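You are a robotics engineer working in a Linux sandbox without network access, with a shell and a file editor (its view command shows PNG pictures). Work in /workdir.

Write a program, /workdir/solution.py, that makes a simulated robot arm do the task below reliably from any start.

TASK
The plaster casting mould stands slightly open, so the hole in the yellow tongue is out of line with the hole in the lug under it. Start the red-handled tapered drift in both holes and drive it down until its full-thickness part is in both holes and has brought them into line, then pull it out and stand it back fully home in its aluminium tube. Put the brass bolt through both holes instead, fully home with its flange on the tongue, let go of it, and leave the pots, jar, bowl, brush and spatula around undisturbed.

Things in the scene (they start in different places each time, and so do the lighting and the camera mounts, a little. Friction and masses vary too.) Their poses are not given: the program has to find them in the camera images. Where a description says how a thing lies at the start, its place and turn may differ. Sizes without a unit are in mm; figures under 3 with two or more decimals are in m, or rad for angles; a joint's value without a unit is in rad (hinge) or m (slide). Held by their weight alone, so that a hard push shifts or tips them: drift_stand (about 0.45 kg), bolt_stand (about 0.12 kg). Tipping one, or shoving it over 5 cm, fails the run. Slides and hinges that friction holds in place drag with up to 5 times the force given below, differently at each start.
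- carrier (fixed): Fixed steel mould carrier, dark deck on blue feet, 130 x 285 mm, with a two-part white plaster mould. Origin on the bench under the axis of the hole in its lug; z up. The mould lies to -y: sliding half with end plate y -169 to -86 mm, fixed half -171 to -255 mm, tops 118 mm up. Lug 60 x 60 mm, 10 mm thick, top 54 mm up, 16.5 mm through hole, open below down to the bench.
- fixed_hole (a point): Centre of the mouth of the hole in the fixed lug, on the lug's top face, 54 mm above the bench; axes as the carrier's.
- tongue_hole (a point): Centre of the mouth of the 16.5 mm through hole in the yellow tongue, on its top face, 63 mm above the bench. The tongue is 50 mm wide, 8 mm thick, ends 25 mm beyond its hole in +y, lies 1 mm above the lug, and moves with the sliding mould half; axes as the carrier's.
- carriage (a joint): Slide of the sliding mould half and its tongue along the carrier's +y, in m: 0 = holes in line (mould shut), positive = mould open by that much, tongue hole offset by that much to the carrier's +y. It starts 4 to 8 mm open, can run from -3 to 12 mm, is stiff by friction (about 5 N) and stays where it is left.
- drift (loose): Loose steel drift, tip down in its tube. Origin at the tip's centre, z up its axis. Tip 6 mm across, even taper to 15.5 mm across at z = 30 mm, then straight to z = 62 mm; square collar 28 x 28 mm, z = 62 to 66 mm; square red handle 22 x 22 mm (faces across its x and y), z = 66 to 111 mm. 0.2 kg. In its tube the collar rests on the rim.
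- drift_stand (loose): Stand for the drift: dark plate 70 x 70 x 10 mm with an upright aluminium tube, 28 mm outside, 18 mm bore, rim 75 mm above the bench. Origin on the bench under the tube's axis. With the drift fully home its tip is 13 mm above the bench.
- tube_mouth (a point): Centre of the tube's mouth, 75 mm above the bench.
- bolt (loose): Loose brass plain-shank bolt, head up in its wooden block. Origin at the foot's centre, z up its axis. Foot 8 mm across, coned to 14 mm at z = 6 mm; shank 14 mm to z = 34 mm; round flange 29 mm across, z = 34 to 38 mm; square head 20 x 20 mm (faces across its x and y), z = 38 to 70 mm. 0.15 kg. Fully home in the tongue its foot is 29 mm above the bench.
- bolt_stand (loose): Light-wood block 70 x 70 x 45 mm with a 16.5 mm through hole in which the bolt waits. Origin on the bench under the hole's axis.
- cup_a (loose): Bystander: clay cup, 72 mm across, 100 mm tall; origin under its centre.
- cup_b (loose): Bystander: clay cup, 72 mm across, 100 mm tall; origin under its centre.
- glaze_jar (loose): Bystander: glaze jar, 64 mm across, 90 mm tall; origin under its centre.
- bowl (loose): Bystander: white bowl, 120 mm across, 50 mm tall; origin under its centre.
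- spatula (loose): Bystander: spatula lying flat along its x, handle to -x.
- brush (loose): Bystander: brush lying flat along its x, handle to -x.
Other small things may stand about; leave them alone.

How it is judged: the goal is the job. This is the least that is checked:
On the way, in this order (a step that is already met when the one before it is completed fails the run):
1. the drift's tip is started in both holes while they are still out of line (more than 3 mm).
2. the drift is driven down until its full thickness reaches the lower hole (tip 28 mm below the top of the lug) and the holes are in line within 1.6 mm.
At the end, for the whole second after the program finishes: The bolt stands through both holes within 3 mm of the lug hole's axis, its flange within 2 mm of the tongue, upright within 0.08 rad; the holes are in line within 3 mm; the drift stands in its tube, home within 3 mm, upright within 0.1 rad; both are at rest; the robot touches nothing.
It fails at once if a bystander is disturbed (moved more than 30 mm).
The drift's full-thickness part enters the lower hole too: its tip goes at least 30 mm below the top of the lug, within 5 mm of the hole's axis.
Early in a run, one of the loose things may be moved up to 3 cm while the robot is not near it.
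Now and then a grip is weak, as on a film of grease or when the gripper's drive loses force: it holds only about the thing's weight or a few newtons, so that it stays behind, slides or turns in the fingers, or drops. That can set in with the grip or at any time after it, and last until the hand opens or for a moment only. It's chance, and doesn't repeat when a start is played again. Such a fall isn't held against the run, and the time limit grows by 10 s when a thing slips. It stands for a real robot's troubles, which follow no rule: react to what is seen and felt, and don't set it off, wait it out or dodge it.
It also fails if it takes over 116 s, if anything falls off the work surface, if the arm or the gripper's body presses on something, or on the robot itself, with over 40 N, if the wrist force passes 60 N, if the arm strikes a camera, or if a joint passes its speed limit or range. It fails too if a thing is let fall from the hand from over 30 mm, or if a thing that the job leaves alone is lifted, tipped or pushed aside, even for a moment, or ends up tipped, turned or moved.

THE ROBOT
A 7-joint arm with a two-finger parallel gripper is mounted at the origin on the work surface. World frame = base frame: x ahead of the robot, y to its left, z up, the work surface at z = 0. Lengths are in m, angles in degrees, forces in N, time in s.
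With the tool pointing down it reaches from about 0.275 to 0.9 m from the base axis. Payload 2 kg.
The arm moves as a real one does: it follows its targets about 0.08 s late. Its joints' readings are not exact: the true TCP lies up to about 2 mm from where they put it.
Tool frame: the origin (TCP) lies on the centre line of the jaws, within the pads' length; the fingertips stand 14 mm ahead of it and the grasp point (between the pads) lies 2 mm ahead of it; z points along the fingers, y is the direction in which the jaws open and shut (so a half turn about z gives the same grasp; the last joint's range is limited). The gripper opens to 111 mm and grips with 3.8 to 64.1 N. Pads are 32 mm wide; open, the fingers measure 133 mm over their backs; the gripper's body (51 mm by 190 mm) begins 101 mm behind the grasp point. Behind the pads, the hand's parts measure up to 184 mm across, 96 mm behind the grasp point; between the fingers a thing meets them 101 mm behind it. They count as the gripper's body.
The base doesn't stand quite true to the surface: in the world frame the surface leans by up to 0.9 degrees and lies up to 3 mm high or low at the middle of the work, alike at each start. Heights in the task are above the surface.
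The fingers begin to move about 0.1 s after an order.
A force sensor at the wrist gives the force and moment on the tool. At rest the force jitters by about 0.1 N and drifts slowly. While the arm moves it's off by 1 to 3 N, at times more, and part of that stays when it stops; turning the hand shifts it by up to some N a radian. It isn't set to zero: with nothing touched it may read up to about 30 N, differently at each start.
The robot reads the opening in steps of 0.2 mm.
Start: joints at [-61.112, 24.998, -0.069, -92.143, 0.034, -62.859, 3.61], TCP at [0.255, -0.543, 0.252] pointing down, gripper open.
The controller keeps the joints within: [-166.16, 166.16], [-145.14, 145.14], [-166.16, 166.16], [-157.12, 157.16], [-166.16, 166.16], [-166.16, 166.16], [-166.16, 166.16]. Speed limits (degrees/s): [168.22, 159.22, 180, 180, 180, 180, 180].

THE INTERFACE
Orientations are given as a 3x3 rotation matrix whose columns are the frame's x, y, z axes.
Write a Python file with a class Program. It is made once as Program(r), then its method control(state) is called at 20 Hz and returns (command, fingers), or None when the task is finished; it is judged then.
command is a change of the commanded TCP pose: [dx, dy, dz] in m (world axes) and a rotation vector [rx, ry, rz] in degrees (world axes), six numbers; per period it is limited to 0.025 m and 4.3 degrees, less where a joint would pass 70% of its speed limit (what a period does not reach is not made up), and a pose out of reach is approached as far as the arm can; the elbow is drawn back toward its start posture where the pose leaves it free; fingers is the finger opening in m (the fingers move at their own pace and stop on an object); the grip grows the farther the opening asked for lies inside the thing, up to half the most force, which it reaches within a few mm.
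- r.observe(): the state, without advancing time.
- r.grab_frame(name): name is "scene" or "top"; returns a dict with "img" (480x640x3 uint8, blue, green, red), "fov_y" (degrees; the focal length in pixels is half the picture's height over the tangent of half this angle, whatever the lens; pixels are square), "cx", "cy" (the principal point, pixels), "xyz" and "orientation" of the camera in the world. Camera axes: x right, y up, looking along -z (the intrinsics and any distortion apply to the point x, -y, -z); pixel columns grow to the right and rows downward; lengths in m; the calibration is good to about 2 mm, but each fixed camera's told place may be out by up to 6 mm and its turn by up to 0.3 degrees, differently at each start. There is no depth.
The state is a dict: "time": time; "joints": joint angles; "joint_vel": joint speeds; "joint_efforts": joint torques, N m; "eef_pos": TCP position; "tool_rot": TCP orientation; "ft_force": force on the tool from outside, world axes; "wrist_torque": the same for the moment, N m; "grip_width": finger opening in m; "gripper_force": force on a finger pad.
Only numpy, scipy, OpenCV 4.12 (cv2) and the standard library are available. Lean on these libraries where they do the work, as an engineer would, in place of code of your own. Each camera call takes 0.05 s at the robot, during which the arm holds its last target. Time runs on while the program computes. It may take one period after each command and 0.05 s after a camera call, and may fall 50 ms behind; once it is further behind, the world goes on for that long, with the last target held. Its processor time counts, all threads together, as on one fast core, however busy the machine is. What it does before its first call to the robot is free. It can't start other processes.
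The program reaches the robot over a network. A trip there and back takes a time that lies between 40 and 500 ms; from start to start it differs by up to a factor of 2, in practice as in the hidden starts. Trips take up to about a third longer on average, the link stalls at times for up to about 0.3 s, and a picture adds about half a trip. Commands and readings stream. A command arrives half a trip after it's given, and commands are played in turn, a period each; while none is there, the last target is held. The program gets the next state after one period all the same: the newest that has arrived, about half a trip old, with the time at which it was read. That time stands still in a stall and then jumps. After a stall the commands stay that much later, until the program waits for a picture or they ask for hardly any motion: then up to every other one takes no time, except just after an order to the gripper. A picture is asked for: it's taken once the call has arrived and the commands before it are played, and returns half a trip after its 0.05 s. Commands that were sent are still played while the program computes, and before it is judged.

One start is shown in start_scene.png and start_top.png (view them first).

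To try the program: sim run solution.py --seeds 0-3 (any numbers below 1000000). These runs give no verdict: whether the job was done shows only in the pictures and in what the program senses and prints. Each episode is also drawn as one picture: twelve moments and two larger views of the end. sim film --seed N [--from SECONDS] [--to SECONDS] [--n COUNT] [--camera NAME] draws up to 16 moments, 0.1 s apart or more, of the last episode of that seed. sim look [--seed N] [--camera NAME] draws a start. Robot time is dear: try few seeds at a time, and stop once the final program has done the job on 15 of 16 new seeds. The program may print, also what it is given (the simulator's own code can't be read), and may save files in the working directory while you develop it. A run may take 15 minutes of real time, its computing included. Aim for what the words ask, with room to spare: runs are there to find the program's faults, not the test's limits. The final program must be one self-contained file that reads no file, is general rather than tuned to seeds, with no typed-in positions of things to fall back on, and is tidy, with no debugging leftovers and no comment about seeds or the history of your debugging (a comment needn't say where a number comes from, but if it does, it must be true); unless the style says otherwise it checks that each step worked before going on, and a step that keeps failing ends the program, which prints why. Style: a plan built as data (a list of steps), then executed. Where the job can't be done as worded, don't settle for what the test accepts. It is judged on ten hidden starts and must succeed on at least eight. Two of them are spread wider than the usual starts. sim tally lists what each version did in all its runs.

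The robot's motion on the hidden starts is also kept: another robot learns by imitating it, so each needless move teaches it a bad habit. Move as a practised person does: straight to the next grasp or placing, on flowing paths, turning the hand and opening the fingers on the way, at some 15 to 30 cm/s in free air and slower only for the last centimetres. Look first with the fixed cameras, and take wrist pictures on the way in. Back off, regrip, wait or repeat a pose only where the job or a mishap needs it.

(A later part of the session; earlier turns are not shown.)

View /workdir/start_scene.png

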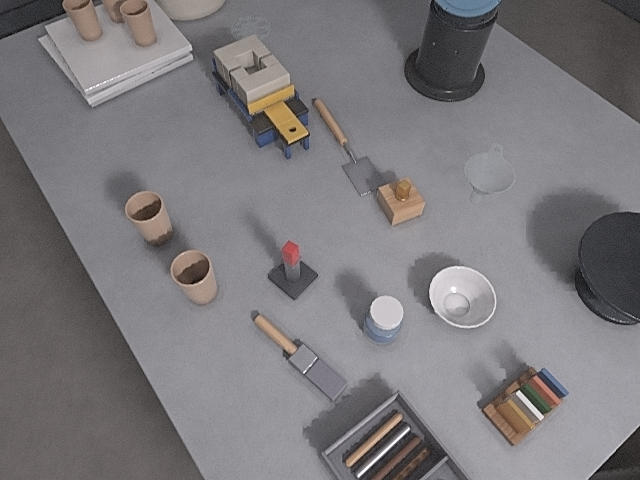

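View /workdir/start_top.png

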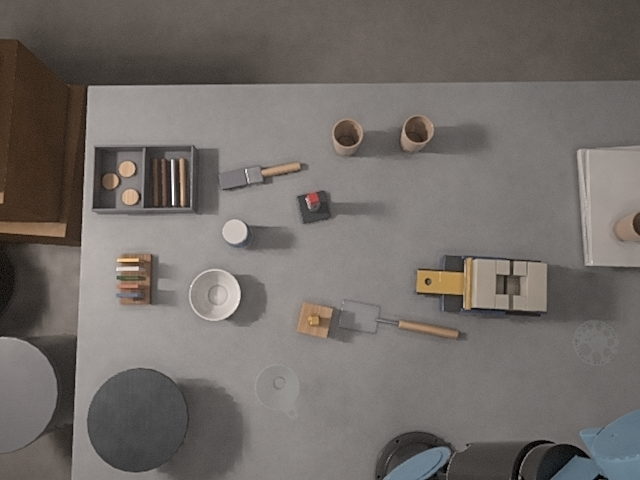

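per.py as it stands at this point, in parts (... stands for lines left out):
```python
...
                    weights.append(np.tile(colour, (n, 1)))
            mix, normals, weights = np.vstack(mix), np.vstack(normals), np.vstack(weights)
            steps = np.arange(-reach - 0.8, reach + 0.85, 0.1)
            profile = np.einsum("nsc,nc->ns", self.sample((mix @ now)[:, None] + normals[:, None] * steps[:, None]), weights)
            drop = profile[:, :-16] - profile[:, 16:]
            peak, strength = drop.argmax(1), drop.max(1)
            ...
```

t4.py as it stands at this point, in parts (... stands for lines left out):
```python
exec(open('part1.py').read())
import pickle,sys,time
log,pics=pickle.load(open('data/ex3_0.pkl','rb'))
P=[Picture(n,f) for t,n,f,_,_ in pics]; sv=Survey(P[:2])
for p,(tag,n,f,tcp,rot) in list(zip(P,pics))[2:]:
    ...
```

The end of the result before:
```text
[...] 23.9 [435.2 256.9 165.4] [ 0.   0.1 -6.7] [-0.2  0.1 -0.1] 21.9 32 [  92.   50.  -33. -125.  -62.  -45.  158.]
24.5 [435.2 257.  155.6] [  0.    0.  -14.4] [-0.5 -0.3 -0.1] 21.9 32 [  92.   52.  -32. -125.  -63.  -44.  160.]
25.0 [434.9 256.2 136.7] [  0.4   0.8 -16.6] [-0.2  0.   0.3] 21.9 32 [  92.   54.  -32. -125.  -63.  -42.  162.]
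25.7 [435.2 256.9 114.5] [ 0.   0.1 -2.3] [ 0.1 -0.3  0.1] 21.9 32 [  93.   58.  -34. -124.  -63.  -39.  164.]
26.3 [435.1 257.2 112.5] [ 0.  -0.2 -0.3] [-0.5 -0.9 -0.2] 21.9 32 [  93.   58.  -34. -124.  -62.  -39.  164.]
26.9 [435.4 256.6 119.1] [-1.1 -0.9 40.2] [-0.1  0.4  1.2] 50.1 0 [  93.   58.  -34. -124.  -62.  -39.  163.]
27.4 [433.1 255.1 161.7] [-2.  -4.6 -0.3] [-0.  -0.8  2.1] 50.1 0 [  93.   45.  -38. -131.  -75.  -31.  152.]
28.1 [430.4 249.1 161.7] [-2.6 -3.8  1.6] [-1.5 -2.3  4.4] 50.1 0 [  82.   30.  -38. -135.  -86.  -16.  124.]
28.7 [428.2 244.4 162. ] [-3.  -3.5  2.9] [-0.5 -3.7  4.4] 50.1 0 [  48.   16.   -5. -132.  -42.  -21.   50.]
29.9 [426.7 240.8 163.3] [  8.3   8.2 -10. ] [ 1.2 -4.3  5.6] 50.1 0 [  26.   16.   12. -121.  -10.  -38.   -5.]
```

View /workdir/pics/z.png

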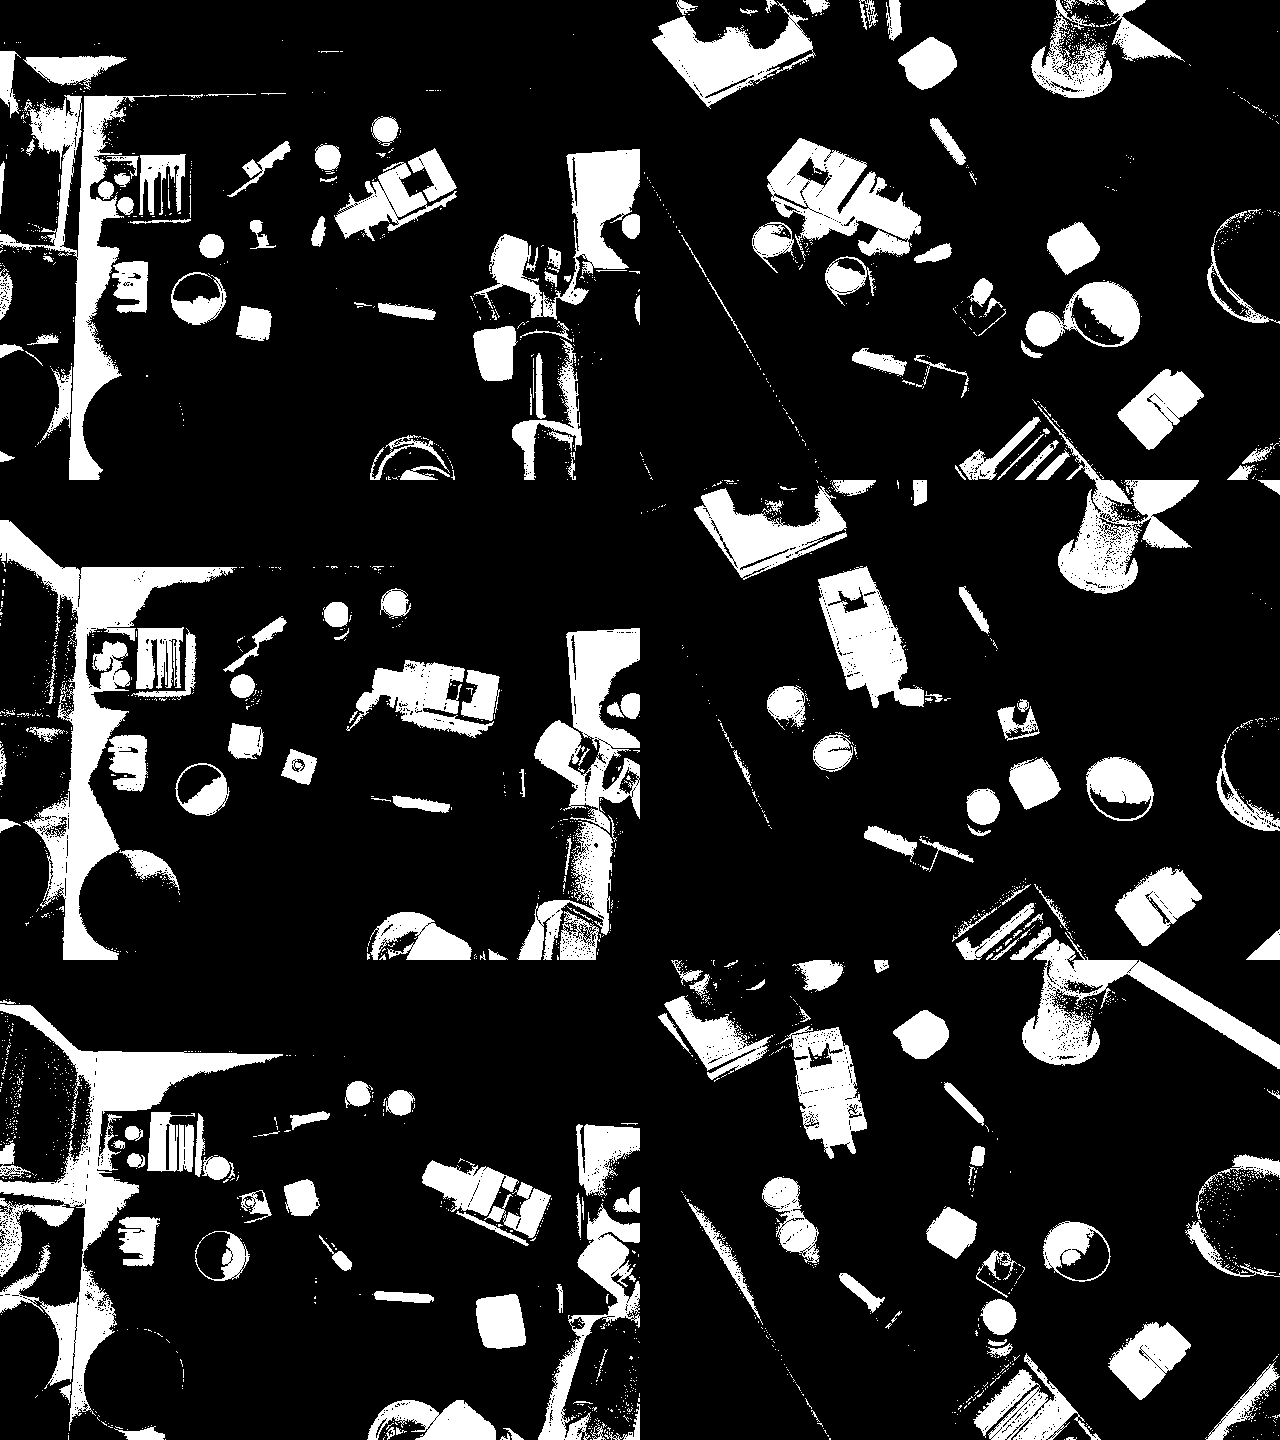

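```bash
cd /workdir; cat > solution.py <<'E'
"""Line up the mould's holes with the drift, put the drift away and fit the bolt.

The fixed cameras find the things, the hand itself serves as their calibration target, and the
wrist force guards the insertions. The job is the list PLAN at the end of the file.

Everything is worked out in the bench frame: the world frame, tilted and lifted so that z = 0 is
the bench. Lengths are in m, except the arguments of box, ring and annulus, which are in mm.
Angles are in rad.
"""
import itertools
from dataclasses import dataclass
from typing import Callable

import cv2
import numpy as np
from scipy.optimize import least_squares
from scipy.spatial.transform import Rotation

cv2.setNumThreads(1)

MM = 1e-3
PERIOD = 0.05
UP = np.array([0.0, 0.0, 1.0])

# The bench's plane relative to the robot's base, measured by touching it with the fingertips.
BENCH_ORIGIN = np.array([0.0, 0.0, 6.4 * MM])
BENCH_ROT = Rotation.from_rotvec([0.0038, 0.0110, 0.0]).as_matrix()


class Setback(Exception):
    """A step did not work and may be tried again."""


class DeadEnd(Exception):
    """A step did not work and there is no safe way to try again."""


# ---------------------------------------------------------------- geometry

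def turn(yaw):
    c, s = np.cos(yaw), np.sin(yaw)
    return np.array([[c, -s, 0.0], [s, c, 0.0], [0.0, 0.0, 1.0]])


def pointing_down(yaw):
    return turn(yaw) @ np.diag([1.0, -1.0, -1.0])


def towards(yaw):
    return np.array([np.cos(yaw), np.sin(yaw)])


def bearing(vector):
    return np.arctan2(vector[1], vector[0])


def wrap(angle, period=2 * np.pi):
    return (angle + period / 2) % period - period / 2


def at(xy, z):
    return np.array([xy[0], xy[1], z])


def box(xs, ys, zs):
    return np.array(list(itertools.product(xs, ys, zs))) * MM


def ring(radius, z, n=16):
    a = np.linspace(0, 2 * np.pi, n, endpoint=False)
    return np.c_[radius * np.cos(a), radius * np.sin(a), np.full(n, z)] * MM


def placed(points, pose):
    """Points of a thing that stands on the bench at pose = (x, y, yaw)."""
    return points @ turn(pose[2]).T + at(pose, 0.0)


@dataclass(frozen=True)
class Part:
    """The drift or the bolt. Heights on the part count from its lower end."""
    name: str
    width: float        # across the square that is gripped
    shoulder: float     # top of the collar or flange, where the square begins
    length: float
    grip: float         # where the TCP goes: the fingertips end just above the shoulder
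    in_stand: float     # height of the lower end above the bench when home in its stand,
    in_mould: float     # and when resting on the tongue
    stand_top: float
    lying: float        # when it lies on the bench: height of the square's middle,
    droop: float        # and the angle by which its upper end points below the level


DRIFT = Part("drift", width=22 * MM, shoulder=66 * MM, length=111 * MM, grip=85 * MM,
             in_stand=13 * MM, in_mould=1 * MM, stand_top=75 * MM, lying=18.5 * MM, droop=-0.175)
BOLT = Part("bolt", width=20 * MM, shoulder=38 * MM, length=70 * MM, grip=57 * MM,
            in_stand=11 * MM, in_mould=29 * MM, stand_top=45 * MM, lying=12 * MM, droop=0.14)

TONGUE_TOP, LUG_TOP = 63 * MM, 54 * MM
TONGUE = box((-25, 25), (-60, 25), (55, 63))
TONGUE_HOLE = ring(8.25, 63)
HANDLE = box((-11, 11), (-11, 11), (79, 124))       # with the drift in its tube
BLOCK = box((-35, 35), (-35, 35), (0, 45))
TAPER = np.vstack([ring(3, 0, 8), ring(7.75, 30, 8)])
SHANK = np.vstack([ring(4, 0, 8), ring(7, 6, 8), ring(7, 34, 8)])

# The hand, in the tool frame.
FINGERTIP = 14 * MM
WRIST = 0.36                                        # rough distance back to the wrist
HAND_PANEL = box((25,), (-89, 89), (-205, -112.5))  # the blue side of the gripper's body
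HAND_HULL = np.vstack([box((-20, 0, 20), (-33, -20, 20, 33), range(-90, 1, 10)),
                       box((-33, 0, 33), range(-105, 106, 15), range(-212, -90, 30))])

# Weights on (blue, green, red) that make a colour stand out.
RED = np.float32([-0.3, -0.7, 1.0])
PURE_RED = np.float32([0.3, -1.6, 1.0])             # no response to wood, clay or brass
WARM = np.float32([-1.0, 0.0, 1.0])
YELLOW = np.float32([-1.0, 1.0, 0.0])
BRIGHT = np.float32([1, 1, 1]) / 3
BRIGHT_YELLOW = np.float32([-0.5, 0.75, 0.25])
BLUE = -WARM


# ---------------------------------------------------------------- pictures

class Picture:
    """One frame and its camera, whose told pose can be corrected."""

    def __init__(self, name, frame):
        self.name = name
        self.img = frame["img"].astype(np.float32)
        self.size = np.array(self.img.shape[1::-1])
        self.focal = self.size[1] / 2 / np.tan(np.radians(frame["fov_y"] / 2))
        self.centre = np.array([frame["cx"], frame["cy"]])
        self.told_pos = BENCH_ROT.T @ (np.asarray(frame["xyz"]) - BENCH_ORIGIN)
        self.told_rot = BENCH_ROT.T @ np.asarray(frame["orientation"])
        self.pos, self.rot = self.told_pos, self.told_rot

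    def correct(self, error):
        self.pos = self.told_pos + error[:3]
        self.rot = cv2.Rodrigues(np.array(error[3:]))[0] @ self.told_rot

    def project(self, points):
        q = (points - self.pos) @ self.rot
        return self.centre + self.focal * q[..., :2] * [-1, 1] / q[..., 2:]

    def sample(self, pixels):
        return cv2.remap(self.img, pixels.astype(np.float32), None, cv2.INTER_CUBIC,
                         borderMode=cv2.BORDER_REPLICATE)

    def colours(self, points):
        """What is seen at rows of points."""
        return self.sample(self.project(np.asarray(points)))

    def plan_view(self, grid, z):
        """The picture as seen from straight above, for things at height z."""
        return self.colours(np.dstack([grid, np.full(grid.shape[:2], z)]))

    def edges(self, pixels, normals, colours, reach):
        """Where each colour falls off most steeply along its normal, and how far to trust that."""
        steps = np.arange(-reach - 0.8, reach + 0.85, 0.1)
        samples = self.sample(pixels[:, None] + normals[:, None] * steps[:, None])
        profile = np.einsum("nsc,nc->ns", samples, colours)
        drop = profile[:, :-16] - profile[:, 16:]
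        offset, strength = steps[8:-8][drop.argmax(1)], drop.max(1)
        trust = np.clip(2 * strength / max(np.quantile(strength, 0.7), 10) - 0.5, 0, 1)
        inside = ((pixels > 2) & (pixels < self.size - 3)).all(1)
        return offset, trust * inside * (abs(offset) < reach - 0.05)


def outline(corners, counts, colours):
    """Points along each shape's hull, as mixes of the corners, with outward normals and colours."""
    mix, normals, weights = [], [], []
    for first, count, colour in zip(np.cumsum([0, *counts]), counts, colours):
        own = corners[first:first + count].astype(np.float32)
        hull = first + cv2.convexHull(own, returnPoints=False)[:, 0]
        for i, j in zip(hull, np.roll(hull, -1)):
            side = corners[j] - corners[i]
            length = np.hypot(*side)
            n = max(1, int(length / 1.5))
            rows = np.zeros((n, len(corners)))
            rows[:, j] = (np.arange(n) + 0.5) / n
            rows[:, i] = 1 - rows[:, j]
            mix.append(rows)
            normals += [[side[1] / length, -side[0] / length]] * n
            weights += [colour] * n
    return np.vstack(mix), np.array(normals), np.array(weights)


def fit(pics, shapes, colours, start, spread, reaches=(3, 2, 1.5, 1.5)):
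    """Fit the outlines of the convex point sets shapes(x), each of its colour, to the pictures.

    x may stray from `start` by about `spread`; each round looks for edges within its reach, in
    pixels. Returns x and the share of the outline that lies on edges.
    """
    start, spread = np.array(start, float), np.array(spread, float)
    x = start
    for reach in reaches:
        counts = [len(shape) for shape in shapes(x)]
        points = np.array([np.vstack(shapes(x + d)) for d in (0, *np.diag(spread * 1e-3))])
        rows = []
        for pic in pics:
            corners = pic.project(points)
            mix, normals, weights = outline(corners[0], counts, colours)
            slopes = (mix @ (corners[1:] - corners[0]) * normals).sum(2).T * 1e3
            swell = np.ones(len(mix))       # blur swells or shrinks the whole outline
            found = pic.edges(mix @ corners[0], normals, weights, reach)
            rows.append(np.column_stack([slopes, swell, *found]))
        rows = np.vstack(rows)
        jac, offset, trust = rows[:, :-2], rows[:, -2], rows[:, -1]
        weight = trust
        for _ in range(6):
            step = np.linalg.solve((jac.T * weight) @ jac + np.eye(len(x) + 1),
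                                   (jac.T * weight) @ offset - np.r_[(x - start) / spread, 0])
            miss = offset - jac @ step
            weight = trust / (1 + (miss / (0.2 + 0.2 * reach)) ** 2)
        x = x + step[:-1] * spread
    return x, float(np.mean(trust * (abs(miss) < 0.7)))


def best_fit(fits):
    return max(fits, key=lambda found: found[1])


# ---------------------------------------------------------------- finding things

CELL = 2 * MM


def plan_grid(centre, reach):
    n = round(reach / CELL)
    return np.moveaxis(np.mgrid[-n:n + 1, -n:n + 1], 0, -1) * CELL + centre


# The part of the bench that is searched.
WORK_AREA = np.moveaxis(np.mgrid[0.2:0.86:CELL, -0.35:0.63:CELL], 0, -1)


def annulus(outer, inner=-1):
    r = np.linalg.norm(plan_grid(0, outer * MM), axis=2) / MM
    return ((r <= outer) & (r > inner)).astype(np.uint8)


def mean_within(plane, outer, inner=-1):
    kernel = annulus(outer, inner)
    return cv2.filter2D(plane, -1, kernel.astype(np.float32) / kernel.sum())


def handle_cue(view):
    """A small red patch with nothing warm-coloured around it."""
    return (mean_within(np.maximum(view @ PURE_RED, 0), 11)
            - mean_within(np.maximum(view @ WARM, 0), 45, 32))


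def hole_cue(view):
    """A spot that is yellow all round but not in the middle."""
    yellow = view @ YELLOW
    return cv2.erode(yellow, annulus(20, 15)) - mean_within(yellow, 5)


def block_cue(view):
    """An unbroken wood-coloured patch of the block's size."""
    warm = np.clip(view @ WARM, 0, 50)
    return (mean_within(warm, 33) + 0.5 * cv2.erode(warm, annulus(30, 22))
            - 1.5 * mean_within(warm, 62, 52))


def fit_tongue(pic, xy):
    yaws = np.radians(np.arange(0, 360, 3))
    strip = box((-20, 0, 20), (-30, -45, -60, -72), (63,))
    yaw = yaws[(pic.colours([placed(strip, [*xy, yaw]) for yaw in yaws]) @ YELLOW).mean(1).argmax()]
    return fit([pic], lambda v: [placed(TONGUE, v), placed(TONGUE_HOLE, v)],
               [BRIGHT_YELLOW, -BRIGHT], [*xy, yaw], [0.01, 0.01, 0.3])


def fit_square(pic, xy, shape, colour, reach):
    return best_fit(fit([pic], lambda v: [placed(shape, v)], [colour], [*xy, yaw],
                        [0.01, 0.01, 0.5], (reach, 3, 2, 2)) for yaw in (-0.5, 0.0, 0.5))


@dataclass(frozen=True)
class Landmark:
    z: float            # height at which it shows
    cue: Callable       # plan view -> map of how well each place matches
    fit: Callable       # picture, rough place -> (x, y, yaw), share of the outline found

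    def find(self, pics):
        """Fit it in each picture, at the best match on which the pictures agree."""
        maps = [self.cue(pic.plan_view(WORK_AREA, self.z)) for pic in pics]
        joint = np.min([cv2.dilate(m, annulus(14)) for m in maps], 0) + 0.2 * maps[0]
        return [self.find_near(pic, WORK_AREA.reshape(-1, 2)[joint.argmax()], 22 * MM) for pic in pics]

    def find_near(self, pic, xy, reach):
        grid = plan_grid(xy, reach + 64 * MM)
        near = np.linalg.norm(grid - xy, axis=2) < reach
        return self.fit(pic, grid[near][self.cue(pic.plan_view(grid, self.z))[near].argmax()])


LANDMARKS = {
    "tongue": Landmark(TONGUE_TOP, hole_cue, fit_tongue),
    "drift": Landmark(105 * MM, handle_cue, lambda pic, xy: fit_square(pic, xy, HANDLE, RED, 3)),
    "bolt": Landmark(35 * MM, block_cue, lambda pic, xy: fit_square(pic, xy, BLOCK, WARM, 5)),
}


def square_turn(pics, spots, part, base):
    """Turn, modulo a quarter, at which an upright part's square shows best, and how well."""
    half, z0, z1 = part.width / 2, base + part.shoulder, base + part.length
    yaws = np.radians(np.arange(-45, 45, 3.0))
    t = np.linspace(-0.7, 0.7, 5)
    rim = np.c_[np.full(5, half), t * half, np.full(5, z1)]
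    post = np.c_[np.full(5, half), np.full(5, half), (z0 + z1) / 2 + t * (z1 - z0) / 2]
    turns = np.array([[turn(yaw + k * np.pi / 2).T for k in range(4)] for yaw in yaws])
    total = np.zeros(len(yaws))
    for pic, xy in zip(pics, spots):
        lines = pic.project(np.concatenate([rim @ turns, post @ turns], 1) + at(xy, 0.0))
        along = lines[:, :, -1] - lines[:, :, 0]
        length = np.linalg.norm(along, axis=2)
        normal = (along[..., ::-1] * [1, -1] / length[..., None])[:, :, None]
        nearness = (post[0] @ turns)[..., :2] @ (pic.pos[:2] - xy[:2])
        length[:, 4:] *= nearness > nearness.min(1, keepdims=True)   # the far post is hidden
        scores = []
        for shift in itertools.product((-0.7, 0, 0.7), repeat=2):
            a, b = (pic.sample((lines + shift + s * normal).reshape(-1, 5, 2)) for s in (-0.7, 0.7))
            contrast = np.linalg.norm(np.median(a - b, 1), axis=1).reshape(length.shape)
            scores.append((np.sqrt(contrast) * length).sum(1) / length.sum(1))
        total += np.max(scores, 0)
    return yaws[total.argmax()], total.max()


def mould_opening(pic, tongue_pose):
    """How far the mould is open, from the far edges of its halves (about 76 mm apart when shut)."""
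    xs, ys = np.r_[-48:-27:4, 28:49:4], np.arange(-275, -160, 0.25)
    points = box(xs, ys, (118,)).reshape(len(xs), len(ys), 3)
    line = (pic.colours(placed(points, tongue_pose)) @ BRIGHT).mean(0)
    rise, ys = line[8:] - line[:-8], ys[4:-4]
    fixed, sliding = (ys[m][rise[m].argmax()] for m in (abs(ys + 252) < 8, abs(ys + 169) < 6))
    return (sliding - fixed - 76) * MM


def plate_shift(before, now, xy):
    """How far the plate of the drift's stand has moved from xy; zero unless it plainly has."""
    patch, around = (pic.plan_view(plan_grid(xy, reach), 10 * MM) @ BRIGHT
                     for pic, reach in ((before, 46 * MM), (now, 90 * MM)))
    match = cv2.matchTemplate(around, patch, cv2.TM_CCOEFF_NORMED)
    shift = plan_grid(0, 44 * MM).reshape(-1, 2)[match.argmax()]
    unmoved = match[len(match) // 2, len(match) // 2]
    plain = match.max() > max(0.6, unmoved + 0.15) and np.linalg.norm(shift) > 5 * MM
    return shift if plain else np.zeros(2)


def tip_offset(pic, tip):
    """Sideways offset, as the camera sees it, of the drift's grey taper over the yellow tongue."""
    across = pic.rot[:, 0] * [1, 1, 0]
    shift, share = fit([pic], lambda v: [TAPER + tip + v[0] * across + v[1] * UP], [-YELLOW],
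                       [0, 0], [0.005, 0.005], (4, 3, 2, 1.5))
    return shift[0] * across[:2] if share > 0.35 else np.zeros(2)


def seen_grip(pic, part, pos, rot):
    """How far the TCP is above the held part's lower end, from where its top meets the far pad."""
    far = -np.sign((pic.pos - pos) @ rot[:, 1])
    zs = np.arange(-40, 14, 0.5)
    points = box((2, 5, 8), (far * part.width / 2 / MM,), zs).reshape(3, len(zs), 3)
    line = (pic.colours(points @ rot.T + pos) @ WARM).mean(0)
    bare = zs[(zs < zs[line.argmax()]) & (line < max(12, 0.3 * line.max()))]
    if line.max() < 20 or len(bare) == 0:
        return None
    return part.length + (bare.max() + 2) * MM      # blur makes the part look about 2 mm taller


def standing_height(pic, part, xy, home):
    """Rough height of the lower end of a part that stands at xy; None if it is not seen there."""
    bases = home + np.arange(0, 46 if part is DRIFT else 22, 3) * MM
    if part is BOLT:
        mouth = at(xy, home + 34 * MM)
        axis = mouth + box((0,), (0,), range(0, 32, 2))
        head, inside, around = pic.colours([axis, mouth + ring(4, 0), mouth + ring(12, 0)])
        empty_hole = (inside @ BRIGHT).mean() < 0.7 * np.quantile(around @ BRIGHT, 0.2)
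        if empty_hole or (head @ WARM).min() < 20:
            return None
        return max(bases, key=lambda base: square_turn([pic], [xy], part, base)[1])
    axis = box((0,), (0,), range(55, 126, 5))
    red = (pic.colours([axis + at(xy, base) for base in bases]) @ PURE_RED).mean(1)
    rough = bases[red.argmax()]
    start = [*xy, square_turn([pic], [xy], part, rough)[0], rough]
    pose, share = fit([pic], lambda v: [placed(HANDLE, v) + (v[3] - part.in_stand) * UP], [RED],
                      start, [0.0003, 0.0003, 0.3, 0.03], (5, 3, 2, 2))
    return pose[3] if red.max() > 15 and share > 0.35 and abs(pose[3] - rough) < 12 * MM else None


def lying_pose(pics, before, part):
    """Lower end of a part that has come to lie on the bench, and the direction in which it points."""
    middle, half = (part.shoulder + part.length) / 2, part.width / 2 / MM
    square = box((-half, half), (-half, half), (part.shoulder / MM, part.length / MM))
    if part is DRIFT:       # its shiny shaft shows no steady outline
        cue, shapes, colours = PURE_RED, [square], [RED]
    else:
        cue, shapes, colours = YELLOW, [square, SHANK], [WARM, WARM]

    def strength(pic):
        return np.maximum(pic.plan_view(WORK_AREA, part.lying) @ cue, 0)

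    def frame(v):
        return Rotation.from_euler("ZY", [v[3], np.pi / 2 + part.droop]).as_matrix()

    def lying(v):
        return [(shape - middle * UP) @ frame(v).T + v[:3] for shape in shapes]

    gain = np.min([mean_within(strength(new) - strength(old), 12) for new, old in zip(pics, before)], 0)
    xy = WORK_AREA.reshape(-1, 2)[gain.argmax()]
    # The rest of the part lies in the direction in which the pictures have changed most.
    headings = np.radians(np.arange(0, 360, 5))
    rays = [[at(xy - r * middle * towards(h), 13 * MM) for r in np.linspace(0.3, 0.85, 12)]
            for h in headings]
    change = sum(np.linalg.norm(new.colours(rays) - old.colours(rays), axis=2)
                 for new, old in zip(pics, before))
    heading = headings[np.sqrt(change).mean(1).argmax()]
    v, share = best_fit(fit(pics, lying, colours, [*(xy + ahead * towards(heading)), part.lying, heading],
                            [0.01, 0.01, 0.001, 0.3], (5, 3, 2, 2)) for ahead in (0, 8 * MM))
    if gain.max() < 15 or share < 0.35:
        raise Setback(f"cannot find the {part.name}")
    down = -frame(v)[:, 2]
    return v[:3] + middle * down, down


def clutter_test(pics, tube):
    """A function that counts the points at which both pictures show something other than bench.

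    The tube is as grey as the bench, so its place is given.
    """
    masks = []
    for pic in pics:
        ratio = pic.img / (cv2.medianBlur(pic.img.astype(np.uint8), 151) + 1.0)
        tinted, brightness = ratio.max(2) > 1.3 * ratio.min(2), ratio.mean(2)
        masks.append(tinted | (brightness > 1.22) | (brightness < 0.5))

    def count(points):
        points = points[points[:, 2] < 135 * MM]
        hit = np.ones(len(points), bool)
        for pic, mask in zip(pics, masks):
            u, v = np.clip(pic.project(points).round().astype(int), 0, pic.size - 1).T
            hit &= mask[v, u]
        low = points[points[:, 2] < DRIFT.stand_top + 5 * MM]
        return hit.sum() + 5 * (np.linalg.norm(low[:, :2] - tube, axis=1) < 20 * MM).sum()

    return count


class Survey:
    """Places of the landmarks and errors of both cameras, adjusted together to all sightings."""

    CAMERAS = ("top", "scene")
    CAMERA_SPREAD = np.tile([3.5 * MM] * 3 + [0.003] * 3, 2)
    HEIGHT_SPREAD = 0.8 * MM
    PIXEL_SPREAD = 0.25

    def __init__(self, pics):
        self.pics = pics
        self.sightings = []     # (picture, landmark's name or None, point, pixel)
        self.errors = dict.fromkeys(self.CAMERAS, np.zeros(6))
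        self.places, poses = {}, {}
        for name, mark in LANDMARKS.items():
            poses[name], shares = zip(*mark.find(pics))
            if min(shares) < 0.3:
                raise Setback(f"cannot make out the {name}")
            self.places[name] = poses[name][0][:2]
            for pic, pose in zip(pics, poses[name]):
                self.sightings.append((pic, name, mark.z * UP, pic.project(at(pose, mark.z))))
        self.carrier_yaw = poses["tongue"][0][2]
        self.opening = np.clip(mould_opening(pics[0], poses["tongue"][0]), 4 * MM, 8 * MM)
        self.turns = {part: square_turn(pics, poses[part.name], part, part.in_stand)[0]
                      for part in (DRIFT, BOLT)}
        if self.adjust() > 1.5:
            raise Setback("the two cameras disagree")

    def adjust(self):
        """Returns the largest miss, in pixels."""
        def misses(x):
            self.errors = dict(zip(self.CAMERAS, x[:12].reshape(2, 6)))
            self.places = dict(zip(self.places, x[13:].reshape(-1, 2)))
            out = [x[:12] / self.CAMERA_SPREAD, x[12:13] / self.HEIGHT_SPREAD]
            for pic, name, point, pixel in self.sightings:
                pic.correct(self.errors[pic.name])
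                where = point + at(self.places[name], x[12]) if name else point
                out.append((pic.project(where) - pixel) / self.PIXEL_SPREAD)
            return np.concatenate(out)

        start = np.concatenate([*self.errors.values(), [0.0], *self.places.values()])
        best = least_squares(misses, start, x_scale=MM, loss="soft_l1", f_scale=2.5, ftol=1e-3).x
        return abs(misses(best)[13:]).max() * self.PIXEL_SPREAD

    def sight_hand(self, pic, pos, rot):
        """Calibrate on the hand's blue side, which is at a known pose, if enough of it is seen."""
        side = np.sign((pic.pos - pos) @ rot[:, 0])
        panel = (HAND_PANEL * [side, 1, 1]) @ rot.T + pos
        shift, share = fit([pic], lambda v: [panel + pic.rot @ v], [BLUE], np.zeros(3),
                           [0.01, 0.01, 0.003], (9, 5, 3, 2, 1.5))
        if share > 0.4:
            middle = panel.mean(0)
            self.sightings.append((pic, None, middle, pic.project(middle + pic.rot @ shift)))
            self.adjust()

    @property
    def calibrated(self):
        return any(name is None for _, name, _, _ in self.sightings)


# ---------------------------------------------------------------- the arm

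FAST, BRISK, NEAR, DRIVE = 0.30, 0.18, 0.07, 0.015      # m/s
FEEL = 0.005            # slow enough to stop on a hard contact in spite of the network's delay
LEAD = 2 * MM           # a press commands at most this far beyond the true TCP, which bounds its force
BRAKING = 1.2           # m/s^2
TURN_RATE = 1.0         # rad/s
OPEN = 50 * MM
SQUEEZE = 6 * MM
CARRY = 115 * MM        # height of a carried part's lower end


def never():
    return False


class Arm:
    """Keeps the commanded pose. Its moves are generators that yield one command per period."""

    def __init__(self, state):
        self.sense(state)
        self.pos, self.rot, self.width = self.tcp, self.tool_rot, self.opening
        self.bias = self.raw_force

    def sense(self, state):
        self.time = state["time"]
        self.tcp = BENCH_ROT.T @ (np.asarray(state["eef_pos"]) - BENCH_ORIGIN)
        self.tool_rot = BENCH_ROT.T @ np.asarray(state["tool_rot"])
        self.raw_force = BENCH_ROT.T @ np.asarray(state["ft_force"])
        self.opening = state["grip_width"]

    def resync(self):
        """At rest: adopt the true pose if the arm has not followed the commands. True if it has."""
        twist = Rotation.from_matrix(self.tool_rot @ self.rot.T).magnitude()
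        followed = np.linalg.norm(self.tcp - self.pos) < 7 * MM and twist < 0.04
        if not followed:
            self.pos, self.rot = self.tcp, self.tool_rot
        return followed

    def tare(self):
        self.bias = self.raw_force

    @property
    def force(self):
        return self.raw_force - self.bias

    @property
    def yaw(self):
        return bearing(self.rot[:, 0])

    def blocked(self):
        """Is there more push from below than rubbing on the side of a hole explains?"""
        return self.force[2] > 6 + 0.7 * np.hypot(*self.force[:2])

    def command(self, step):
        self.pos = self.pos + step[:3]
        self.rot = Rotation.from_rotvec(step[3:]).as_matrix() @ self.rot
        return np.r_[BENCH_ROT @ step[:3], np.degrees(BENCH_ROT @ step[3:])], self.width

    def wait(self, seconds, until=never):
        for _ in range(round(seconds / PERIOD)):
            if until():
                break
            yield self.command(np.zeros(6))
        return until()

    def move(self, *legs, ease=0.45, until=never):
        """Flow through legs of (place, speed) or (place, speed, orientation), rounding the corners.

        Returns True if `until` cut the move short.
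        """
        pos, rot, steps = self.pos, self.rot, []
        for place, speed, *rest in legs:
            goal = rest[0] if rest else rot
            swing = Rotation.from_matrix(goal @ rot.T).as_rotvec()
            seconds = max(np.linalg.norm(place - pos) / speed, np.linalg.norm(swing) / TURN_RATE)
            n = max(1, round(seconds / PERIOD))
            steps += [np.r_[place - pos, swing] / n] * n
            pos, rot = place, goal
        window = np.hanning(round(ease / PERIOD) + 2)[1:-1]
        for step in np.transpose([np.convolve(axis, window / window.sum()) for axis in np.transpose(steps)]):
            if until():
                n = int(np.linalg.norm(step[:3]) / (BRAKING * PERIOD ** 2))
                for share in np.linspace(1, 0, n + 2)[1:-1]:
                    yield self.command(step * share)
                return True
            yield self.command(step)
        return False

    def press(self, floor, until):
        """Creep down, never far ahead of the true TCP, until `until` (True) or the floor (False)."""
        for _ in range(round(15 / PERIOD)):
            if until() or self.tcp[2] < floor:
                break
            sink = np.clip(self.pos[2] - (self.tcp[2] - LEAD), 0, FEEL * PERIOD)
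            yield self.command(np.array([0, 0, -sink, 0, 0, 0]))
        return until()

    def route(self, goal, height, rot):
        """Legs up to `height`, across, clear of the robot's base, and straight down to `goal`."""
        start, end = at(self.pos, max(self.pos[2], height)), at(goal, max(goal[2], height))
        legs = [(start, BRISK), (end, FAST, rot), (goal, BRISK)]
        line = np.linspace(start, end, 21)
        radii = np.hypot(line[:, 0], line[:, 1])
        k = radii.argmin()
        if radii[k] < min(0.33, radii[0], radii[-1]) - 10 * MM:
            swing = Rotation.from_matrix(rot @ self.rot.T).as_rotvec()
            partly = Rotation.from_rotvec(swing * k / 20).as_matrix() @ self.rot
            legs.insert(1, (at(line[k] * 0.33 / radii[k], line[k, 2]), FAST, partly))
        return legs


def slanted_grasp(take, end, down, end_goal, clutter):
    """Choose how to hold a lying part at `take` so that its lower `end` can be stood at `end_goal`.

    Returns the hand's orientation for taking it, and its place and orientation for putting it down.
    """
    jaws = np.cross(UP, down) / np.linalg.norm(np.cross(UP, down))
    raising = Rotation.from_rotvec(jaws * np.arccos(-down[2])).as_matrix()

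    def cost(pos, rot):
        wrist = pos - WRIST * rot[:, 2]
        twist = abs(wrap(bearing(rot[:, 1]) + np.pi / 2 - bearing(wrist)))
        stretch = abs(np.hypot(*wrist[:2]) - 0.6)
        outward = max(rot[:2, 2] @ towards(bearing(pos)), 0)    # leads to the wrist's singularity
        return (clutter(HAND_HULL @ rot.T + pos) + (stretch / 0.22) ** 10 + (twist / 1.4) ** 8
                + (outward / 0.25) ** 4 + np.arccos(-rot[2, 2]) ** 4)

    options = []
    for lean, side in itertools.product(np.radians([15, 25, 35, 45, 55]), (1, -1)):
        forward = np.sin(lean) * np.cross(jaws, UP) - np.cos(lean) * UP
        rot = np.c_[np.cross(side * jaws, forward), side * jaws, forward]
        taking = cost(take, rot)
        for yaw in np.radians(np.arange(0, 360, 20)):
            swing = turn(yaw) @ raising
            put = end_goal + swing @ (take - end)
            effort = (Rotation.from_matrix(swing).magnitude() / 2.4) ** 6
            options.append((taking + cost(put, swing @ rot) + effort, rot, put, swing @ rot))
    return min(options, key=lambda option: option[0])[1:]


# ---------------------------------------------------------------- the job

STAND, MOULD = "stand", "mould"

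# Shifts of aim, across and along the mould, for successive tries at a hole that was missed.
NUDGES = np.array([(0, 0), (0, -2), (2.5, 1), (-2.5, 1)]) * MM


class Job:
    """What is known about the scene, and the actions that the plan's steps are made of."""

    def __init__(self, robot):
        self.robot = robot
        self.arm = Arm(robot.observe())
        self.survey = None
        self.stands = {}        # part -> (xy of its stand, the picture from close by that showed it)
        self.lug = None         # xy of the lug's hole, once the drift has felt it
        self.gap = None         # how far the holes are taken to be out of line
        self.held = None
        self.grip = None        # height of the TCP above the held part's lower end
        self.misses = 0         # failed tries at the present hole

    # Where things are

    def view(self, xy):
        """Bearing of the scene camera from a place."""
        return bearing(self.survey.pics[1].pos[:2] - xy)

    def mould_axis(self):
        return towards(self.survey.carrier_yaw + np.pi / 2)

    def site(self, part, name):
        """Place of the part's STAND or of the MOULD, and its lower end's height when home there."""
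        if name == STAND:
            xy = self.stands[part][0] if part in self.stands else self.survey.places[part.name]
            return xy, part.in_stand
        seen = self.survey.places["tongue"] - self.survey.opening * self.mould_axis()
        return seen if self.lug is None else self.lug, part.in_mould

    def nudge(self):
        return turn(self.survey.carrier_yaw)[:2, :2] @ NUDGES[self.misses % len(NUDGES)]

    def clearance(self, xy):
        """Height at which the way to xy is free: higher if it leads over the standing drift."""
        line = np.linspace(self.arm.pos[:2], xy, 30)
        over_drift = np.linalg.norm(line - self.site(DRIFT, STAND)[0], axis=1).min() < 70 * MM
        return CARRY + 30 * MM if over_drift and self.held is not DRIFT else CARRY

    def tip(self, xy, z):
        """The TCP's place that puts the held part's lower end at (xy, z)."""
        return at(xy, z + self.grip)

    # Looking

    def picture(self, name):
        pic = Picture(name, self.robot.grab_frame(name))
        self.arm.sense(self.robot.observe())
        if self.survey:
            pic.correct(self.survey.errors[name])
        return pic

    def look(self):
        """Take a picture of the hand at its work, and calibrate the camera on it."""
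        yield from self.arm.wait(0.2)
        pic = self.picture("scene")
        if not self.arm.resync():
            raise Setback("the arm did not get where it was sent")
        self.survey.sight_hand(pic, self.arm.tcp, self.arm.tool_rot)
        return pic

    def look_from_aside(self):
        """Swing the arm out of both cameras' way and take their pictures."""
        side = min(bearing(xy) for xy in self.survey.places.values()) - 0.6
        yield from self.arm.move(*self.arm.route(at(0.45 * towards(side), 0.22), 0.18, pointing_down(0)))
        return [self.picture(name) for name in Survey.CAMERAS]

    def approach(self, part, xy, base, square):
        """Stop just short of a standing part, where the camera sees it and the hand, and look."""
        arm, view = self.arm, self.view(xy)
        height = max(base + part.length + FINGERTIP + 27 * MM, 150 * MM)
        lookout = at(xy - 20 * MM * towards(view), height)
        rot = pointing_down(view + wrap(square - view, np.pi / 2))
        arm.width = OPEN
        yield from arm.move(*arm.route(lookout, self.clearance(xy) + FINGERTIP, rot))
        return (yield from self.look())

    def visit_stand(self, part):
        """Approach a part in its stand and see whether that has been moved. Returns the picture."""
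        mark, square = LANDMARKS[part.name], self.survey.turns[part]
        pic = yield from self.approach(part, *self.site(part, STAND), square)
        if not self.survey.calibrated:
            raise Setback("cannot make out the hand")
        xy = self.site(part, STAND)[0]
        pose, share = mark.find_near(pic, xy, 45 * MM)
        if share < 0.45:
            pic = (yield from self.look_from_aside())[1]
            pose, share = mark.find_near(pic, xy, 45 * MM)
            if share < 0.3:
                raise Setback(f"cannot see the {part.name} in its stand")
            yield from self.approach(part, pose[:2], part.in_stand, square)
        moved = np.linalg.norm(pose[:2] - xy)
        if moved > 2.5 * MM:
            print(f"the {part.name}'s stand has moved {moved / MM:.0f} mm")
            xy = pose[:2]
            self.survey.turns[part] = square_turn([pic], [xy], part, part.in_stand)[0]
        self.stands[part] = xy, pic
        return pic

    def regauge(self, pic):
        """Allow for any sliding of the held part in the fingers. True if it has slid."""
        part = self.held
        grip = seen_grip(pic, part, self.arm.tcp, self.arm.tool_rot)
        if grip is None or abs(max(grip, part.grip) - self.grip) < 5 * MM:
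            return False
        self.grip = max(grip, part.grip)
        print(f"the {part.name} now hangs {(self.grip - part.grip) / MM:.0f} mm low in the fingers")
        return True

    # Handling

    def close_on(self, part):
        arm = self.arm
        arm.width = part.width - SQUEEZE
        closed = yield from arm.wait(2.0, until=lambda: arm.opening < part.width + 2.5 * MM)
        if not closed or arm.opening < part.width - SQUEEZE / 2:
            raise Setback(f"the fingers did not close on the {part.name}")
        self.held, self.grip = part, part.grip

    def grasp(self, part, xy, base, square):
        arm = self.arm
        rot = pointing_down(arm.yaw + wrap(square - arm.yaw, np.pi / 2))
        above, goal = at(xy, base + part.length + FINGERTIP + 12 * MM), at(xy, base + part.grip)
        yield from arm.move((above, BRISK, rot), (goal + 15 * MM * UP, BRISK), (goal, NEAR), ease=0.35)
        yield from self.close_on(part)

    def release(self):
        """Take the load off the part and open the fingers."""
        yield from self.arm.move((self.arm.tcp, NEAR), ease=0.1)
        self.arm.width, self.held = OPEN, None
        yield from self.arm.wait(0.25)

    def dropped(self):
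        return self.held is not None and self.arm.opening < self.held.width - SQUEEZE / 2

    def check_held(self):
        if self.dropped():
            part, self.held = self.held, None
            raise Setback(f"the {part.name} slipped out of the fingers")

    def carry(self, xy, z):
        """Bring the held part's lower end to (xy, z), turned so that the camera sees it, and look."""
        arm, view = self.arm, self.view(xy)
        slant = wrap(arm.yaw - view)
        rot = pointing_down(view + np.copysign(np.clip(abs(slant), 0.55, 0.75), slant))
        height = self.clearance(xy) if np.linalg.norm(arm.pos[:2] - xy) > 20 * MM else z
        yield from arm.move(*arm.route(self.tip(xy, z), height + self.grip, rot), until=self.dropped)
        self.check_held()
        pic = yield from self.look()
        self.check_held()
        arm.tare()
        return pic

    def back_off(self, reason, z):
        """Take the load off at once, lift the part's lower end to z and give up this try."""
        yield from self.arm.move((self.tip(self.arm.pos, z), NEAR), ease=0.15)
        self.misses += 1
        raise Setback(reason)

    def seat(self, xy, home, mouth, legs=()):
        """After `legs`, press the held part home and let go of it."""
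        arm, part = self.arm, self.held

        def stop():
            return arm.blocked() or self.dropped()

        touched = yield from arm.move(*legs, (self.tip(xy, home), FEEL), ease=0.3, until=stop)
        if not touched:
            touched = yield from arm.press(home + part.grip - 9 * MM, until=stop)
        self.check_held()
        if not touched or arm.tcp[2] - self.grip > home + 7 * MM:
            yield from self.back_off(f"the {part.name} did not come home", mouth + 10 * MM)
        self.misses = 0
        yield from self.release()

    # Getting back a part that slipped out

    def standing(self, pic, part):
        """(site, xy, height of the lower end) of a part seen upright in its stand or in the mould."""
        for name in (STAND, MOULD):
            xy, home = self.site(part, name)
            base = standing_height(pic, part, xy, home)
            if base is not None:
                may_be_wedged = (part, name) == (DRIFT, MOULD)
                return name, xy, base if may_be_wedged or base > home + 10 * MM else home
        return None

    def retrieve(self, part, goal=None):
        """Find a lost part and grasp it, unless it is plainly home at `goal`. Returns its site."""
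        arm, found = self.arm, None
        arm.width = OPEN
        xy, home = min((self.site(part, name) for name in (STAND, MOULD)),
                       key=lambda site: np.linalg.norm(site[0] - arm.tcp[:2]))
        if np.linalg.norm(xy - arm.tcp[:2]) < 35 * MM:
            pic = yield from self.approach(part, xy, home + 10 * MM, arm.yaw)
            found = self.standing(pic, part)
        if not found:
            pics = yield from self.look_from_aside()
            found = self.standing(pics[1], part)
            if found:
                square = square_turn(pics, [found[1]] * 2, part, found[2])[0]
                pic = yield from self.approach(part, *found[1:], square)
            else:
                yield from self.stand_up(part, pics)
                pic = yield from self.visit_stand(part)
            found = self.standing(pic, part)
        if not found:
            raise Setback(f"the {part.name} does not stand where it can be grasped")
        name, xy, base = found
        # The drift sinks home by its weight; the bolt may be pinched, so it has to be pressed.
        if name != goal or base > self.site(part, name)[1] or part is BOLT:
            yield from self.grasp(part, xy, base, square_turn([pic], [xy], part, base)[0])
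        return name

    def lower_slanted(self, place, rot, last, height):
        """Go to `place` by way of `height`, feeling out the `last` stretch. False if held up early."""
        arm = self.arm
        yield from arm.move(*arm.route(place + last * UP, height, rot), until=self.dropped)
        yield from arm.wait(0.9)
        self.check_held()
        if not arm.resync():
            raise DeadEnd("the arm cannot reach the slanted pose that it needs")
        arm.tare()
        bumped = yield from arm.move((place + (last - 10 * MM) * UP, 2 * FEEL), (place, 1.5 * DRIVE),
                                     ease=0.3, until=lambda: np.linalg.norm(arm.force) > 6)
        if bumped and arm.tcp[2] > place[2] + 0.3 * last:
            yield from arm.move((at(arm.pos, place[2] + last + 5 * MM), NEAR), ease=0.15)
            return False
        if bumped:
            yield from arm.move((arm.tcp, NEAR), ease=0.1)
        return True

    def stand_up(self, part, pics):
        """Take a lying part with the hand at a slant, swing it upright and set it into its stand."""
        end, down = lying_pose(pics, self.survey.pics, part)
        print(f"the {part.name} lies on the bench")
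        xy, home = self.site(part, STAND)
        take = end - down * (part.shoulder + 24 * MM)   # the pads' corners clear the shoulder
        take[2] = max(take[2], 25 * MM)                 # and the bench
        clutter = clutter_test(pics, self.site(DRIFT, STAND)[0])
        take_rot, put, put_rot = slanted_grasp(take, end, down, at(xy, home + 8 * MM), clutter)

        self.arm.width = part.width + 18 * MM
        if not (yield from self.lower_slanted(take, take_rot, 25 * MM, 180 * MM)):
            raise DeadEnd(f"something is in the way of the lying {part.name}")
        yield from self.close_on(part)
        height = self.clearance(xy) + put[2] - home
        for shift in (0, -4 * MM, 4 * MM):              # the lower end is least sure along the pads
            aim = put + shift * np.cross(UP, put_rot[:, 1])
            if (yield from self.lower_slanted(aim, put_rot, part.stand_top - home - 2 * MM, height)):
                break
            height = 0
        else:
            raise DeadEnd(f"cannot get the {part.name} into its stand")
        yield from self.arm.wait(0.5)
        yield from self.release()
        self.survey.turns[part] = bearing(put_rot[:, 1])

    # The plan's actions

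    def find_things(self):
        yield from self.arm.wait(PERIOD)
        self.survey = Survey([self.picture(name) for name in Survey.CAMERAS])
        self.gap = self.survey.opening

    def pick(self, part):
        yield from self.visit_stand(part)
        yield from self.grasp(part, *self.site(part, STAND), self.survey.turns[part])

    def line_up(self):
        """Thread the drift's tip through the overlap of the holes, then drive it onto the lug's axis."""
        arm, axis = self.arm, self.mould_axis()
        if self.held is not DRIFT:
            yield from self.retrieve(DRIFT)
        to_tongue = max(self.gap - 2 * MM, 0) * axis
        pic = yield from self.carry(self.site(DRIFT, MOULD)[0] + to_tongue, TONGUE_TOP + 10 * MM)
        lug = self.site(DRIFT, MOULD)[0] + self.nudge()
        if not self.regauge(pic):
            lug = lug - tip_offset(pic, arm.tcp - self.grip * UP)
        overlap = lug + min(2.6 * MM, self.gap) * axis

        def depth():
            return LUG_TOP - (arm.tcp[2] - self.grip)

        def stop():
            return self.dropped() or (arm.blocked() if depth() < 3 * MM else arm.force[2] > 42)

        legs = [(self.tip(lug + to_tongue, TONGUE_TOP + 2 * MM), NEAR / 2),
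                (self.tip(overlap, LUG_TOP + 1 * MM), FEEL),
                (self.tip(overlap, LUG_TOP - 4 * MM), FEEL),
                (self.tip(lug, LUG_TOP - 30 * MM), DRIVE)]
        for _ in range(3):
            legs.append((self.tip(lug, LUG_TOP - 40 * MM), DRIVE))
            if (yield from arm.move(*legs, ease=0.3, until=stop)):
                break
            yield from arm.wait(1.5, until=lambda: depth() > 37 * MM or stop())
            # A drift that hung low in a weak grip may have been pushed up instead of going in.
            if self.grip < DRIFT.grip + 4 * MM or not self.regauge((yield from self.look())):
                break
            legs = []
        self.check_held()
        if depth() > 10 * MM:       # the play that the taper leaves at this depth
            self.gap = min(self.gap, max(9 * MM - 0.3 * depth(), 0))
        if depth() < 36 * MM:
            yield from self.back_off(f"the drift stopped at a depth of {depth() / MM:.0f} mm",
                                     TONGUE_TOP + 10 * MM)
        self.lug, self.misses = arm.tcp[:2], 0
        yield from arm.move((at(self.lug, arm.pos[2]), NEAR), ease=0.1)

    def put_home(self, part, site):
        """Stand the drift fully home in its STAND, or the bolt in the MOULD."""
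        mouth = part.stand_top if site == STAND else TONGUE_TOP
        if self.held is not part and (yield from self.retrieve(part, site)) == site:
            if self.held:
                self.arm.tare()
                yield from self.seat(*self.site(part, site), mouth)
            return
        xy, home = self.site(part, site)
        pic = yield from self.carry(xy + self.nudge(), mouth + 10 * MM)
        self.regauge(pic)
        if site == STAND:
            shift = plate_shift(self.stands[part][1], pic, xy)
            if shift.any():
                print(f"the {part.name}'s stand has moved {np.linalg.norm(shift) / MM:.0f} mm")
                xy = xy + shift
                self.stands[part] = xy, pic
                yield from self.arm.move((self.tip(xy, mouth + 10 * MM), NEAR))
            stages = [(mouth - 3 * MM, NEAR / 2), (home + 4 * MM, NEAR)]
        else:
            stages = [(mouth + 2 * MM, NEAR / 2), (mouth - 3 * MM, FEEL), (LUG_TOP - 6 * MM, DRIVE),
                      (home + 4 * MM, NEAR / 2)]
        xy = xy + self.nudge()
        yield from self.seat(xy, home, mouth, [(self.tip(xy, z), speed) for z, speed in stages])

    def inspect(self):
        """Lift the hand clear and see that both parts are home; put back one that is not."""
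        def astray(pic):
            for part, site in ((DRIFT, STAND), (BOLT, MOULD)):
                xy, home = self.site(part, site)
                base = standing_height(pic, part, xy, home)
                if base is None or base > home + 10 * MM:
                    return part, site
            return None

        if self.held:
            yield from self.put_home(self.held, STAND if self.held is DRIFT else MOULD)
        yield from self.arm.move((at(self.arm.pos, 175 * MM), BRISK))
        wrong = astray((yield from self.look())) and astray((yield from self.look_from_aside())[1])
        if wrong:
            yield from self.put_home(*wrong)
            yield from self.arm.move((at(self.arm.pos, 175 * MM), BRISK))
            raise Setback(f"the {wrong[0].name} did not look home")


# ---------------------------------------------------------------- the plan

@dataclass(frozen=True)
class Step:
    name: str
    action: Callable
    args: tuple = ()
    tries: int = 3


PLAN = [
    Step("find the mould, the drift and the bolt", Job.find_things, tries=5),
    Step("pick up the drift", Job.pick, (DRIFT,)),
    Step("line up the holes with the drift", Job.line_up, tries=5),
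    Step("stand the drift in its tube", Job.put_home, (DRIFT, STAND), tries=5),
    Step("pick up the bolt", Job.pick, (BOLT,)),
    Step("put the bolt through both holes", Job.put_home, (BOLT, MOULD), tries=5),
    Step("check the result", Job.inspect, tries=2),
]


class Program:
    def __init__(self, r):
        self.job = Job(r)
        self.commands = self.execute(PLAN)

    def control(self, state):
        self.job.arm.sense(state)
        return next(self.commands, None)

    def execute(self, plan):
        for step in plan:
            try:
                yield from self.attempt(step)
            except DeadEnd as reason:
                print(f"stopping, could not {step.name}: {reason}")
                return
        print(f"done after {self.job.arm.time:.1f} s")

    def attempt(self, step):
        for _ in range(step.tries):
            try:
                return (yield from step.action(self.job, *step.args))
            except Setback as setback:
                print(f"{self.job.arm.time:.1f} s, {step.name}: {setback}")
        raise DeadEnd(f"it failed {step.tries} times")
E
cat > t10.py <<'E'
exec(open('solution.py').read())
import pickle,glob
from common import load
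for k in range(12):
    sv=Survey([Picture(n,f) for n,f in zip(('top','scene'),load(k))]); print(k,round(sv.adjust(),2),round(sv.opening*1e3,1),{n:(v*1e3).round().tolist() for n,v in sv.places.items()})
rng=np.random.default_rng(0)
for fn in ['data/ex3_0.pkl']+sorted(glob.glob('data/run*'))[1:]:
    log,pics=pickle.load(open(fn,'rb')); P=[Picture(n,f) for t,n,f,_,_ in pics]; sv=Survey(P[:2]); o=[]
    for p,(tag,n,f,tcp,rot) in list(zip(P,pics))[2:]:
        p.correct(sv.errors[n])
        if n=='top' and rot[2,2]<-.99:
            ps,_=LANDMARKS['tongue'].find_near(p,sv.places['tongue'],.02); o.append(('opening',round(mould_opening(p,ps)*1e3,1)))
        if tag[:4] in('hove','pick','up') and n=='scene':
            sv.sight_hand(p,tcp,rot); nm='bolt' if 'bolt' in tag or tag=='up' else 'drift'
            e=[np.linalg.norm(LANDMARKS[nm].find_near(p,sv.places[nm]+.03*towards(a),.045)[0][:2]-sv.places[nm]) for a in range(6)]; o.append((nm,round(max(e)*1e3,1)))
        if tag[:4] in('back','stow','stan'):
            xy=sv.places['drift']; s=plate_shift(P[2],p,xy); g=plan_grid
            p.pos=p.pos+[.02,-.015,0]; o.append(('plate',s,plate_shift(P[2],p,xy)))
    print(fn,o)
E
python3 t10.py; python3 -m pyflakes solution.py 2>&1 | head -3; awk 'length>110' solution.py
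```

```text
0 0.29 7.8 {'tongue': [437.0, 109.0], 'drift': [557.0, 204.0], 'bolt': [552.0, 381.0]}
1 0.32 7.2 {'tongue': [478.0, 149.0], 'drift': [568.0, 274.0], 'bolt': [446.0, 326.0]}
2 0.14 4.2 {'tongue': [600.0, 139.0], 'drift': [584.0, 351.0], 'bolt': [367.0, 370.0]}
3 0.19 6.2 {'tongue': [621.0, -56.0], 'drift': [547.0, 385.0], 'bolt': [569.0, 265.0]}
4 0.15 4.5 {'tongue': [433.0, 38.0], 'drift': [533.0, 160.0], 'bolt': [633.0, 196.0]}
5 0.22 4.2 {'tongue': [637.0, 45.0], 'drift': [442.0, 252.0], 'bolt': [505.0, 379.0]}
6 0.17 5.2 {'tongue': [624.0, 54.0], 'drift': [499.0, 252.0], 'bolt': [377.0, 287.0]}
7 0.08 7.5 {'tongue': [511.0, 110.0], 'drift': [430.0, 198.0], 'bolt': [540.0, 263.0]}
8 0.27 8.0 {'tongue': [645.0, -46.0], 'drift': [523.0, 281.0], 'bolt': [333.0, 323.0]}
9 0.34 7.0 {'tongue': [488.0, 88.0], 'drift': [554.0, 185.0], 'bolt': [529.0, 339.0]}
10 0.18 4.8 {'tongue': [535.0, -60.0], 'drift': [510.0, 177.0], 'bolt': [486.0, 326.0]}
11 0.13 6.5 {'tongue': [651.0, 98.0], 'drift': [414.0, 300.0], 'bolt': [652.0, 202.0]}
data/ex3_0.pkl [('drift', np.float64(0.7)), ('plate', array([0., 0.]), array([ 0.02 , -0.016])), ('bolt', np.float64(0.2))]
data/run001.pkl [('drift', np.float64(0.8)), ('plate', array([0., 0.]), array([ 0.018, -0.014])), ('bolt', np.float64(0.6))]
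data/run002.pkl [('drift', np.float64(0.4)), ('plate', array([0., 0.]), array([ 0.02 , -0.014])), ('bolt', np.float64(0.2))]
data/run003.pkl [('drift', np.float64(0.3)), ('plate', array([0., 0.]), array([ 0.02 , -0.014])), ('bolt', np.float64(0.4))]
data/run004.pkl [('drift', np.float64(0.7)), ('opening', np.float64(7.5))]
data/run005.pkl [('drift', np.float64(0.4)), ('plate', array([0., 0.]), array([ 0.02 , -0.016])), ('bolt', np.float64(0.4)), ('opening', np.float64(1.2))]
data/run006.pkl [('drift', np.float64(1.0)), ('opening', np.float64(7.5)), ('opening', np.float64(7.5)), ('opening', np.float64(7.8)), ('opening', np.float64(7.8)), ('opening', np.float64(7.5)), ('opening', np.float64(7.5)), ('opening', np.float64(7.5))]
data/run007.pkl [('drift', np.float64(0.4)), ('plate', array([0., 0.]), array([ 0.02 , -0.016])), ('bolt', np.float64(0.2)), ('opening', np.float64(1.2)), ('opening', np.float64(1.2))]
data/run008.pkl [('drift', np.float64(1.0)), ('opening', np.float64(7.8))]
data/run009.pkl [('drift', np.float64(0.5)), ('opening', np.float64(4.2))]
data/run010.pkl [('drift', np.float64(0.4)), ('opening', np.float64(6.5))]
```

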